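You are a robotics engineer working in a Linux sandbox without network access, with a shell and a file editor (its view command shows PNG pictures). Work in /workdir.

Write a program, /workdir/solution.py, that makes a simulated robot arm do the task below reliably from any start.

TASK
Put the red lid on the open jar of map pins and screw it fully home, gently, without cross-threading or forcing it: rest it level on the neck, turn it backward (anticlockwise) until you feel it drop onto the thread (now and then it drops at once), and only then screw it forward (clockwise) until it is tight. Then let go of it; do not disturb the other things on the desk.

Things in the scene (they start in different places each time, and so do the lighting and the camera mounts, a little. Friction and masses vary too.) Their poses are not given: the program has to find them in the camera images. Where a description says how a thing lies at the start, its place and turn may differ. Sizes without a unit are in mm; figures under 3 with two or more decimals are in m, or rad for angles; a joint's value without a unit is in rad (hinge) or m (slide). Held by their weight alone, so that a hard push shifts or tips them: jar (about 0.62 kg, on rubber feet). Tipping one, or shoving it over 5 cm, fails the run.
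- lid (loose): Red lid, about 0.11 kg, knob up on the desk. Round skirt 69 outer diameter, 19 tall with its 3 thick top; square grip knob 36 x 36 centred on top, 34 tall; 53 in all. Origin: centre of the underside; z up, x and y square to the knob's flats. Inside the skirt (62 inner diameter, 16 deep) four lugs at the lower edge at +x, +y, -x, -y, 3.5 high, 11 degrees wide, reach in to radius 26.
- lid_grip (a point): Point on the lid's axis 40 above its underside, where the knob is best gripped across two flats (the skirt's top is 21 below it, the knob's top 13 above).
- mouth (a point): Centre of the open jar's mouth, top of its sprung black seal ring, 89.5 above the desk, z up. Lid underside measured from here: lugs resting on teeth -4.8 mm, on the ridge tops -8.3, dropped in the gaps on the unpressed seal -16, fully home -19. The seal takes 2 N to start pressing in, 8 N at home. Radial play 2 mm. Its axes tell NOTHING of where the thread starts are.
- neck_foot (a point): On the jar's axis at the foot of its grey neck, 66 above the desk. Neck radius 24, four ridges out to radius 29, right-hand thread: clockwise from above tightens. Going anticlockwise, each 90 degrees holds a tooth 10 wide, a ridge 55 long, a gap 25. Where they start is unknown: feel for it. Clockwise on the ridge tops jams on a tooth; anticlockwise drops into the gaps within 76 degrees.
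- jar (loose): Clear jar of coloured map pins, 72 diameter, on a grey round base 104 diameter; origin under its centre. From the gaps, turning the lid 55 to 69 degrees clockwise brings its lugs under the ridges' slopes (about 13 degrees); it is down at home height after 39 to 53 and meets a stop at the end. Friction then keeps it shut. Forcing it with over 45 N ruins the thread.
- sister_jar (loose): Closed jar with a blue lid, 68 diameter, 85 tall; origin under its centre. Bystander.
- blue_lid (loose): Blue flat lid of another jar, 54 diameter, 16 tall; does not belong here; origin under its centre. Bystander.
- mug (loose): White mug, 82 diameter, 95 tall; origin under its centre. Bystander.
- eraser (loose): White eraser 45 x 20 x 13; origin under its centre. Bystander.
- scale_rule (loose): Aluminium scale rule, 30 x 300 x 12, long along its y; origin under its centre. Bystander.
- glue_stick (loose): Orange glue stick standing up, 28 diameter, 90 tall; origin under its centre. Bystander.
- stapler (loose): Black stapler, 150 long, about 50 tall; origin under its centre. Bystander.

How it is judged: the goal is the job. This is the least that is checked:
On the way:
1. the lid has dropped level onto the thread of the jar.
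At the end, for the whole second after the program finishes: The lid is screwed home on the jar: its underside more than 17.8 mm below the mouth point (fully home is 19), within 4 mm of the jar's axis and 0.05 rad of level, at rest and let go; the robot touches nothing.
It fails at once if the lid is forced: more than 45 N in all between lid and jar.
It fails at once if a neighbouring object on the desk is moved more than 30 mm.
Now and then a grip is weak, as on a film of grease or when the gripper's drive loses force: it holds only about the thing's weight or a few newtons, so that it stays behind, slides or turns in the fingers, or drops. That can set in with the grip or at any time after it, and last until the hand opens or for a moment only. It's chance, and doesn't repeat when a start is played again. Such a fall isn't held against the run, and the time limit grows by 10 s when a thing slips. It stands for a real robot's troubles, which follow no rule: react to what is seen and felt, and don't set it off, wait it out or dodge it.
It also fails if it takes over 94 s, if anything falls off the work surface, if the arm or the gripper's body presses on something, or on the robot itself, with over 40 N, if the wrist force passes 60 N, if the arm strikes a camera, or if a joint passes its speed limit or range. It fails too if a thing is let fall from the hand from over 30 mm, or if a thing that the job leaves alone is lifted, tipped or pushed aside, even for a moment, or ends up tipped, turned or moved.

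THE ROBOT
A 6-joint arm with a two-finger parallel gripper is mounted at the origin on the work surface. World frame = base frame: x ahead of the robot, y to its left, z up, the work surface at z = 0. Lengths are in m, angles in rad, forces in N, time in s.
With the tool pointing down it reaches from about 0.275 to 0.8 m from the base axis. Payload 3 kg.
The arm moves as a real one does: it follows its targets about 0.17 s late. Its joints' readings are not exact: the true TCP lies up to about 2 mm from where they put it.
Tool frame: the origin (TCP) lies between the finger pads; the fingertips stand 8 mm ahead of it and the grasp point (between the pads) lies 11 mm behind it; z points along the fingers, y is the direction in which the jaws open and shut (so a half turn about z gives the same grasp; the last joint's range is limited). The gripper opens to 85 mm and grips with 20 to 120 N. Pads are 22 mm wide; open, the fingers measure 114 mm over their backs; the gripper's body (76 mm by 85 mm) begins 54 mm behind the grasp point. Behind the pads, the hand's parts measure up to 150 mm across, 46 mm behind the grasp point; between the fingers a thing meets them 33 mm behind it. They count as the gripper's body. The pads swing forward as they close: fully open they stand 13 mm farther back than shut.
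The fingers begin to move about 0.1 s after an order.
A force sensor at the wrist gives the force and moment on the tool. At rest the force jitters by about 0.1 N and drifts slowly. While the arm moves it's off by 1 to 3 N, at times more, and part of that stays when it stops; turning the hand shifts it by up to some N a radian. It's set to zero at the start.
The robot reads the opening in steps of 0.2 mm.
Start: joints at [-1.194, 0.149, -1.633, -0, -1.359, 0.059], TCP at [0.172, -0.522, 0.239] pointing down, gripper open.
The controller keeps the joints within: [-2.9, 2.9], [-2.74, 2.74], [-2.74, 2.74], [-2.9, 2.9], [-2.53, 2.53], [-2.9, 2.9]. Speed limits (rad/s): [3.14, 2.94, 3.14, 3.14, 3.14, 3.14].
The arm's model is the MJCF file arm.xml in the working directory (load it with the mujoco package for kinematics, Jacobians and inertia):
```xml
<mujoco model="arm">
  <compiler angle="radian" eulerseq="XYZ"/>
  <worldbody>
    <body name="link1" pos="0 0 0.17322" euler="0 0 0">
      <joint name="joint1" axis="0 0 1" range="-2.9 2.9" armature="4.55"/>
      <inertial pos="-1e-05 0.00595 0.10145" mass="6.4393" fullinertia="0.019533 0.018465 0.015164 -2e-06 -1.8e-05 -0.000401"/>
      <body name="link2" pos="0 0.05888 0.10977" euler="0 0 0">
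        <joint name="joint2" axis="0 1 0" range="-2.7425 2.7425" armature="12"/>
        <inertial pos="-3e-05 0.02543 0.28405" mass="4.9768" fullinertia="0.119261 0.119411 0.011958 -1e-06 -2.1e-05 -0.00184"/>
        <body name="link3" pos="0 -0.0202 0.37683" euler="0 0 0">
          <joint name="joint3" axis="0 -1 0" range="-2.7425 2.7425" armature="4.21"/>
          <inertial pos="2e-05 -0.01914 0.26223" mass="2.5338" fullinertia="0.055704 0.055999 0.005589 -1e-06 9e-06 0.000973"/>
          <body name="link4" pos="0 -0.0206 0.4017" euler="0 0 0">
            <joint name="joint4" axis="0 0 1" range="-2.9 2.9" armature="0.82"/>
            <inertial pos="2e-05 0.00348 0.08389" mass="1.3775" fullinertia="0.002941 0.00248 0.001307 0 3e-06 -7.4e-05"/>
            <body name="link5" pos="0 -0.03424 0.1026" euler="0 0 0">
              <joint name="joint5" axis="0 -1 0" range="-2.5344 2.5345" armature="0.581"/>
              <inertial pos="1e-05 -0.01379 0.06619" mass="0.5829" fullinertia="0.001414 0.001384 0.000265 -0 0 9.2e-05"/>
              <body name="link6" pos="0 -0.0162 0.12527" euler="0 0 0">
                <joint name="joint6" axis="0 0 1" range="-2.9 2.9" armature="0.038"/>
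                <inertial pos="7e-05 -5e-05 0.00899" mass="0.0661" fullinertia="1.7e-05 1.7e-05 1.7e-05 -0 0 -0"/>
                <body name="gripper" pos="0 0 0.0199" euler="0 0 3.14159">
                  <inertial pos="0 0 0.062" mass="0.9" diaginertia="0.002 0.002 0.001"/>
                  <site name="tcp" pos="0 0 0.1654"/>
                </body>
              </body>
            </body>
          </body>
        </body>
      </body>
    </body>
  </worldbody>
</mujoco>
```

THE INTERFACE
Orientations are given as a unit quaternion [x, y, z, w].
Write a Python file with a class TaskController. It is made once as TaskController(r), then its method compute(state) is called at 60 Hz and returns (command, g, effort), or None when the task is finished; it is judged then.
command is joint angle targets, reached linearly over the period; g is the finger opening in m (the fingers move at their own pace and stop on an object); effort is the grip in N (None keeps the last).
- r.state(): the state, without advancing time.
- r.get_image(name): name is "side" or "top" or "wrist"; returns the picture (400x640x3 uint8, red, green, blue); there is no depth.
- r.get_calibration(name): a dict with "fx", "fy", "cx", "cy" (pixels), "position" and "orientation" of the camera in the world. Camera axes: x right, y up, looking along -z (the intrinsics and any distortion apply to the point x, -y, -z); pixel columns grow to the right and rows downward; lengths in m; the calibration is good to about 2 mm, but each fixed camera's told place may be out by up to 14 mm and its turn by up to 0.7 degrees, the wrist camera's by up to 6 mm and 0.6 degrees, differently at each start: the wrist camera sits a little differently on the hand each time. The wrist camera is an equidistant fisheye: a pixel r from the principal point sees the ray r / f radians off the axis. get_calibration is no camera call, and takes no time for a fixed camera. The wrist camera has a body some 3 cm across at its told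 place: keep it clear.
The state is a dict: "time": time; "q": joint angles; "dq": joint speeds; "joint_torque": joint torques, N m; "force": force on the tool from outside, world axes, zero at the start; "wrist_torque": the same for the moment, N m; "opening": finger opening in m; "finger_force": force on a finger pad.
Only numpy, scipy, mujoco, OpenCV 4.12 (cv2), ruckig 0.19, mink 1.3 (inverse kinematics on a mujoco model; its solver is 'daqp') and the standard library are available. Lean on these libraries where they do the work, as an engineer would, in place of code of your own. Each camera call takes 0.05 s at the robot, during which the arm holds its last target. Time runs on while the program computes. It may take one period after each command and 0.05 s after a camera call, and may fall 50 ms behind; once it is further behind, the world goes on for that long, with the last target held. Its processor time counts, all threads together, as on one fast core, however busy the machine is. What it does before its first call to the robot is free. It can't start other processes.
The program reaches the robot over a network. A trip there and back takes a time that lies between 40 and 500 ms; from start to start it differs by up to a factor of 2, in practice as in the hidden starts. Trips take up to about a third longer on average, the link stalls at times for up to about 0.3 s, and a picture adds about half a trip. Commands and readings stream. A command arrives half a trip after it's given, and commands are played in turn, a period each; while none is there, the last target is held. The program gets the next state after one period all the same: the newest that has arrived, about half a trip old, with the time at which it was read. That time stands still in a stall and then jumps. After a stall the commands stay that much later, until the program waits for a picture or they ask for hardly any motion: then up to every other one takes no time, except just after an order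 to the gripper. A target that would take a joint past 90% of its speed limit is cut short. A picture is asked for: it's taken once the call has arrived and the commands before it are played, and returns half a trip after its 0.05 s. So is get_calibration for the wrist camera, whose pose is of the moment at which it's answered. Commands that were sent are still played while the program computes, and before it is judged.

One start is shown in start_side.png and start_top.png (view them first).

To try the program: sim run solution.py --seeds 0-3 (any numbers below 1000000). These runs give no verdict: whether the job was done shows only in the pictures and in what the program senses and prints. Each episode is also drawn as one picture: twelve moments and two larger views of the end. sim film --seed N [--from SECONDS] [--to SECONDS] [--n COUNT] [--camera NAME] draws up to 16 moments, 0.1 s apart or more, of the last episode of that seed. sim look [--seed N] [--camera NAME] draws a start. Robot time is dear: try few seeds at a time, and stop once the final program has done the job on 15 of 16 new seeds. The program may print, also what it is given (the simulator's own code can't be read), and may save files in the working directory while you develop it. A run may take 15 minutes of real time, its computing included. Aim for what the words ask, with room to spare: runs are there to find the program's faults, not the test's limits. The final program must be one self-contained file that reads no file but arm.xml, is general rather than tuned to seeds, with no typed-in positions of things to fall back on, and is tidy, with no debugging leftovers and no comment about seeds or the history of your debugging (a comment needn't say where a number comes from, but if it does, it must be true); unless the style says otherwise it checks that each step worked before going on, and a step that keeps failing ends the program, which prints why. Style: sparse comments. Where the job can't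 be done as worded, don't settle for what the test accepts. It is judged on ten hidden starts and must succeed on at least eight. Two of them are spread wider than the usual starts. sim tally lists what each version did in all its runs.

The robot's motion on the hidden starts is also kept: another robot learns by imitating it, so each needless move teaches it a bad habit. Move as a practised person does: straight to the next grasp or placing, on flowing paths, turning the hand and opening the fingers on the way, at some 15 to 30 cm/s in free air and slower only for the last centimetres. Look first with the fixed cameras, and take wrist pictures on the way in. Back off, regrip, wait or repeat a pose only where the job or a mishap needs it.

View /workdir/start_side.png

View /workdir/start_top.png

```bash
cd /workdir; ls -la; cat arm.xml | head -5; sim --help; sim run --help; sim look --help; sim film --help; nproc; python -V
```

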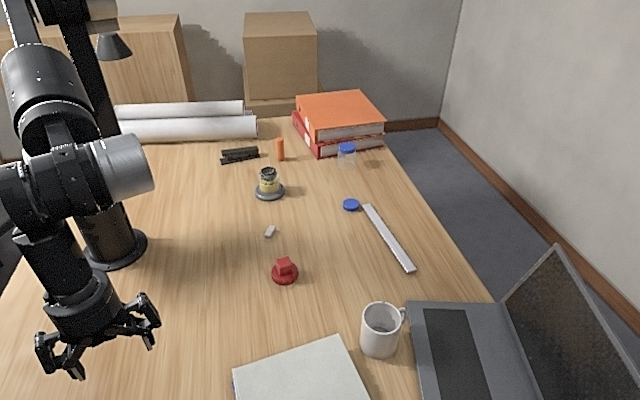

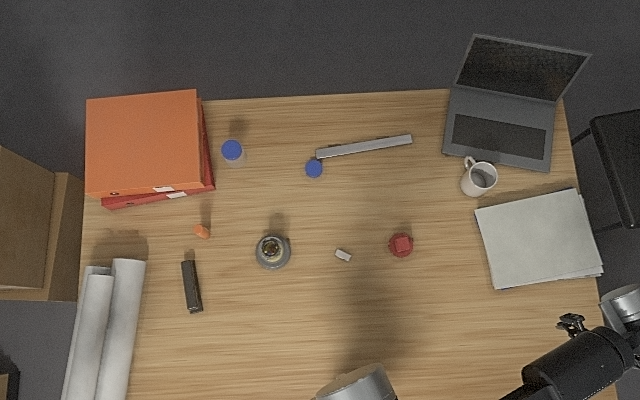

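```text
total 772
drwxr-xr-x  3 agent agent   4096 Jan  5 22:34 .
drwxr-xr-x 23 root  root    4096 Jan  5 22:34 ..
-rw-r--r--  1 agent agent   2088 Jan  1  1970 arm.xml
drwxr-xr-x  2 agent agent   4096 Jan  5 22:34 pics
-rw-r--r--  1 agent agent 383660 Jan  1  1970 start_side.png
-rw-r--r--  1 agent agent 388326 Jan  1  1970 start_top.png
<mujoco model="arm">
  <compiler angle="radian" eulerseq="XYZ"/>
  <worldbody>
    <body name="link1" pos="0 0 0.17322" euler="0 0 0">
      <joint name="joint1" axis="0 0 1" range="-2.9 2.9" armature="4.55"/>
usage: sim [-h] {run,look,film,tally} ...

positional arguments:
  {run,look,film,tally}

options:
  -h, --help            show this help message and exit
usage: sim run [-h] [--seeds SEEDS] [--film] program

positional arguments:
  program

options:
  -h, --help     show this help message and exit
  --seeds SEEDS
  --film
usage: sim look [-h] [--seed SEED] [--camera CAMERA]

options:
  -h, --help       show this help message and exit
  --seed SEED
  --camera CAMERA
usage: sim film [-h] [--seed SEED] [--from START] [--to STOP] [--n N]
                [--camera CAMERA]

options:
  -h, --help       show this help message and exit
  --seed SEED
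  --from START
  --to STOP
  --n N
  --camera CAMERA
4
Python 3.13.15
```

```bash
cd /workdir; mkdir -p data; cat > probe0.py <<'E'
import numpy as np, cv2, pickle, time, os
class TaskController:
    def __init__(s, r):
        s.r=r
        d={}
        print(r.state())
        for n in ('top','side','wrist'):
            t=r.state()['time']
            d[n]=(r.get_image(n), r.get_calibration(n))
            print(n,d[n][1], t, r.state()['time'])
        k=len([f for f in os.listdir('data') if f.startswith('s')])
        pickle.dump(d,open('data/s%d.pkl'%int(abs(d['top'][1]['position'][0])*1e6),'wb'))
    def compute(s,st):
        return None
E
sim run probe0.py --seeds 0-5; ls data pics; sim look --seed 1 --camera wrist; sim tally
```

```text
seed 0: ran (1.72 s)
  peaks (forces smoothed over 0.04 s; joint_speed as a share of its limit): {'wrist_N': 0.03, 'joint_speed': 0.0}
  printed:
    {'time': 0.0, 'q': array([-1.19410278e+00,  1.49604743e-01, -1.63353920e+00,  7.98094704e-05,
           -1.35949806e+00,  5.88933411e-02]), 'dq': array([ 5.83735897e-04, -4.23155844e-04, -1.26408127e-03, -3.09558999e-04,
           -8.84705592e-04, -4.39775864e-05]), 'joint_torque': array([ 1.14088179e-02, -2.52649987e+01,  2.53454052e+01, -6.97246903e-01,
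           -1.52566334e-02,  5.39536027e-03]), 'force': array([0., 0., 0.]), 'wrist_torque': array([-7.25016618e-05, -1.02012154e-03,  6.17082131e-04]), 'finger_force': 0.0, 'opening': 0.08536}
    top {'fx': 478.03457077888464, 'fy': 478.03457077888464, 'cx': 321.73275509275305, 'cy': 196.43693465957833, 'position': array([0.28332166, 0.01524063, 1.41212228]), 'orientation': array([-0.07938619,  0.07949098,  0.71219106, -0.69293789])} 0.0 0.1
    side {'fx': 391.12432380630713, 'fy': 391.12432380630713, 'cx': 319.2197820023372, 'cy': 196.93029945574008, 'position': array([ 0.42264813, -0.88269376,  0.76007766]), 'orientation': array([ 0.44573728, -0.03982655, -0.07843999,  0.89083067])} 0.1 0.2167
    wrist {'fx': 309.70691628693146, 'fy': 309.70691628693146, 'cx': 319.16916687373316, 'cy': 204.99989716904489, 'position': array([ 0.17218134, -0.59926784,  0.37335274]), 'orientation': array([ 0.02306551, -0.14527514,  0.97663465, -0.15667763])} 0.2167 0.4
seed 1: ran (1.71 s)
  peaks (forces smoothed over 0.04 s; joint_speed as a share of its limit): {'wrist_N': 0.03, 'joint_speed': 0.0}
  printed:
    {'time': 0.0, 'q': array([-1.19409969e+00,  1.49607576e-01, -1.63354351e+00,  7.67323083e-05,
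           -1.35949718e+00,  5.89015180e-02]), 'dq': array([-0.00025916,  0.00017103, -0.00108431,  0.00014701,  0.00146082,
            0.00101957]), 'joint_torque': array([ 1.43270596e-02, -2.52826453e+01,  2.53520657e+01, -6.95248406e-01,
           -3.85923391e-04,  1.25442542e-02]), 'force': array([0., 0., 0.]), 'wrist_torque': array([0.01182379, 0.00788207, 0.00445533]), 'finger_force': 0.0, 'opening': 0.08536}
    top {'fx': 478.03457077888464, 'fy': 478.03457077888464, 'cx': 321.73275509275305, 'cy': 196.43693465957833, 'position': array([0.25592142, 0.02883305, 1.42682972]), 'orientation': array([-0.08572647,  0.07797566,  0.71524348, -0.68920064])} 0.0 0.0917
    side {'fx': 391.12432380630713, 'fy': 391.12432380630713, 'cx': 319.2197820023372, 'cy': 196.93029945574008, 'position': array([ 0.42243801, -0.86919646,  0.77545741]), 'orientation': array([ 0.43883138, -0.03295936, -0.09533822,  0.89288931])} 0.0917 0.2083
    wrist {'fx': 309.70691628693146, 'fy': 309.70691628693146, 'cx': 319.16916687373316, 'cy': 204.99989716904489, 'position': array([ 0.17218121, -0.59926773,  0.37334986]), 'orientation': array([ 0.02306561, -0.14527516,  0.97663462, -0.15667775])} 0.2083 0.3917
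seed 2: ran (1.91 s)
  peaks (forces smoothed over 0.04 s; joint_speed as a share of its limit): {'wrist_N': 0.03, 'joint_speed': 0.0}
  printed:
    {'time': 0.0, 'q': array([-1.19409553e+00,  1.49607682e-01, -1.63354152e+00,  7.95211879e-05,
           -1.35950055e+00,  5.89039982e-02]), 'dq': array([-0.00041116, -0.00058999,  0.00073167,  0.00063752,  0.0008702 ,
           -0.00094024]), 'joint_torque': array([ 1.14571617e-02, -2.52945076e+01,  2.53448793e+01, -6.97515176e-01,
           -1.40355486e-02, -9.68120235e-03]), 'force': array([0., 0., 0.]), 'wrist_torque': array([-0.00018151,  0.00171774,  0.00129534]), 'finger_force': 0.0, 'opening': 0.08536}
    top {'fx': 478.03457077888464, 'fy': 478.03457077888464, 'cx': 321.73275509275305, 'cy': 196.43693465957833, 'position': array([0.27436395, 0.04196251, 1.44107711]), 'orientation': array([-0.07871351,  0.08561132,  0.72968949, -0.6738161 ])} 0.0 0.2167
    side {'fx': 391.12432380630713, 'fy': 391.12432380630713, 'cx': 319.2197820023372, 'cy': 196.93029945574008, 'position': array([ 0.42092466, -0.86033683,  0.798629  ]), 'orientation': array([ 0.42965633, -0.04846017, -0.08377432,  0.89779113])} 0.2167 0.375
    wrist {'fx': 309.70691628693146, 'fy': 309.70691628693146, 'cx': 319.16916687373316, 'cy': 204.99989716904489, 'position': array([ 0.17217487, -0.59927286,  0.37335004]), 'orientation': array([ 0.02306548, -0.14527499,  0.97663467, -0.15667764])} 0.375 0.575
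seed 3: ran (1.77 s)
  peaks (forces smoothed over 0.04 s; joint_speed as a share of its limit): {'wrist_N': 0.03, 'joint_speed': 0.0}
  printed:
    {'time': 0.0, 'q': array([-1.19409852e+00,  1.49607126e-01, -1.63354461e+00,  7.91698707e-05,
           -1.35949302e+00,  5.88998891e-02]), 'dq': array([-6.11897302e-04,  5.65172711e-04,  8.99496552e-05,  8.80152449e-04,
           -1.09159121e-04, -6.54000284e-04]), 'joint_torque': array([ 1.93936421e-04, -2.53144373e+01,  2.53418476e+01, -6.82417526e-01,
           -7.68524196e-03, -1.91736690e-03]), 'force': array([0., 0., 0.]), 'wrist_torque': array([-0.00930821,  0.00145792,  0.00709588]), 'finger_force': 0.0, 'opening': 0.08536}
    top {'fx': 478.03457077888464, 'fy': 478.03457077888464, 'cx': 321.73275509275305, 'cy': 196.43693465957833, 'position': array([0.2864628 , 0.02566229, 1.44029978]), 'orientation': array([ 0.07003391, -0.07310651, -0.6748482 ,  0.7309792 ])} 0.0 0.1083
    side {'fx': 391.12432380630713, 'fy': 391.12432380630713, 'cx': 319.2197820023372, 'cy': 196.93029945574008, 'position': array([ 0.40201594, -0.85117046,  0.7645467 ]), 'orientation': array([ 0.43810041, -0.04770509, -0.08318992,  0.89379623])} 0.1083 0.25
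    wrist {'fx': 309.70691628693146, 'fy': 309.70691628693146, 'cx': 319.16916687373316, 'cy': 204.99989716904489, 'position': array([ 0.17217916, -0.59926943,  0.37335054]), 'orientation': array([ 0.02306556, -0.14527507,  0.97663464, -0.15667775])} 0.25 0.4417
seed 4: ran (1.88 s)
  peaks (forces smoothed over 0.04 s; joint_speed as a share of its limit): {'wrist_N': 0.03, 'joint_speed': 0.0}
  printed:
    {'time': 0.0, 'q': array([-1.19409896e+00,  1.49607706e-01, -1.63354240e+00,  8.16486788e-05,
           -1.35949654e+00,  5.88996784e-02]), 'dq': array([-0.000159  ,  0.0002448 , -0.00039014, -0.00034634, -0.00043095,
            0.00024597]), 'joint_torque': array([ 9.11027567e-03, -2.53049489e+01,  2.53417873e+01, -6.92178563e-01,
           -2.60704880e-02, -7.35160804e-03]), 'force': array([0., 0., 0.]), 'wrist_torque': array([ 0.00165121, -0.0030883 ,  0.01445174]), 'finger_force': 0.0, 'opening': 0.08536}
    top {'fx': 478.03457077888464, 'fy': 478.03457077888464, 'cx': 321.73275509275305, 'cy': 196.43693465957833, 'position': array([0.25861806, 0.01456865, 1.42672206]), 'orientation': array([ 0.08370065, -0.08018364, -0.67866331,  0.72524541])} 0.0 0.1333
    side {'fx': 391.12432380630713, 'fy': 391.12432380630713, 'cx': 319.2197820023372, 'cy': 196.93029945574008, 'position': array([ 0.43770156, -0.899094  ,  0.79022348]), 'orientation': array([ 0.44090426, -0.02746146, -0.05985948,  0.89513471])} 0.1333 0.2833
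    wrist {'fx': 309.70691628693146, 'fy': 309.70691628693146, 'cx': 319.16916687373316, 'cy': 204.99989716904489, 'position': array([ 0.17218325, -0.59926597,  0.37334946]), 'orientation': array([ 0.02306562, -0.14527514,  0.97663463, -0.15667771])} 0.2833 0.525
seed 5: ran (2.07 s)
  peaks (forces smoothed over 0.04 s; joint_speed as a share of its limit): {'wrist_N': 0.03, 'joint_speed': 0.0}
  printed:
    {'time': 0.0, 'q': array([-1.19409829e+00,  1.49604428e-01, -1.63354320e+00,  7.44555230e-05,
           -1.35949595e+00,  5.88957940e-02]), 'dq': array([ 3.05425783e-04,  1.24255996e-03, -6.37690057e-04, -8.90173906e-04,
            5.07300104e-04, -6.31423015e-05]), 'joint_torque': array([ 1.04413863e-02, -2.53296131e+01,  2.53283084e+01, -6.85976025e-01,
           -2.96823304e-02,  6.27763604e-03]), 'force': array([0., 0., 0.]), 'wrist_torque': array([-0.01390822, -0.00489167, -0.00118657]), 'finger_force': 0.0, 'opening': 0.08536}
    top {'fx': 478.03457077888464, 'fy': 478.03457077888464, 'cx': 321.73275509275305, 'cy': 196.43693465957833, 'position': array([0.27002859, 0.03806517, 1.41674544]), 'orientation': array([-0.07661407,  0.08171963,  0.73429574, -0.66952368])} 0.0 0.1167
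    side {'fx': 391.12432380630713, 'fy': 391.12432380630713, 'cx': 319.2197820023372, 'cy': 196.93029945574008, 'position': array([ 0.40106186, -0.87329167,  0.78534155]), 'orientation': array([ 0.44747247, -0.03666324, -0.0949685 ,  0.88848477])} 0.1167 0.475
    wrist {'fx': 309.70691628693146, 'fy': 309.70691628693146, 'cx': 319.16916687373316, 'cy': 204.99989716904489, 'position': array([ 0.17217488, -0.599273  ,  0.37335157]), 'orientation': array([ 0.02306553, -0.14527507,  0.97663464, -0.15667775])} 0.475 0.725
6 run
data:
s255921.pkl
s258618.pkl
s270028.pkl
s274363.pkl
s283321.pkl
s286462.pkl

pics:
picture: /workdir/pics/look_1.png
version 1, probe0.py: 6 runs, on seeds 0-5; peak wrist force 0 N, highest fall 0 mm, largest shift of a thing to be left alone 0 mm
The program as it stands hasn't run.
```

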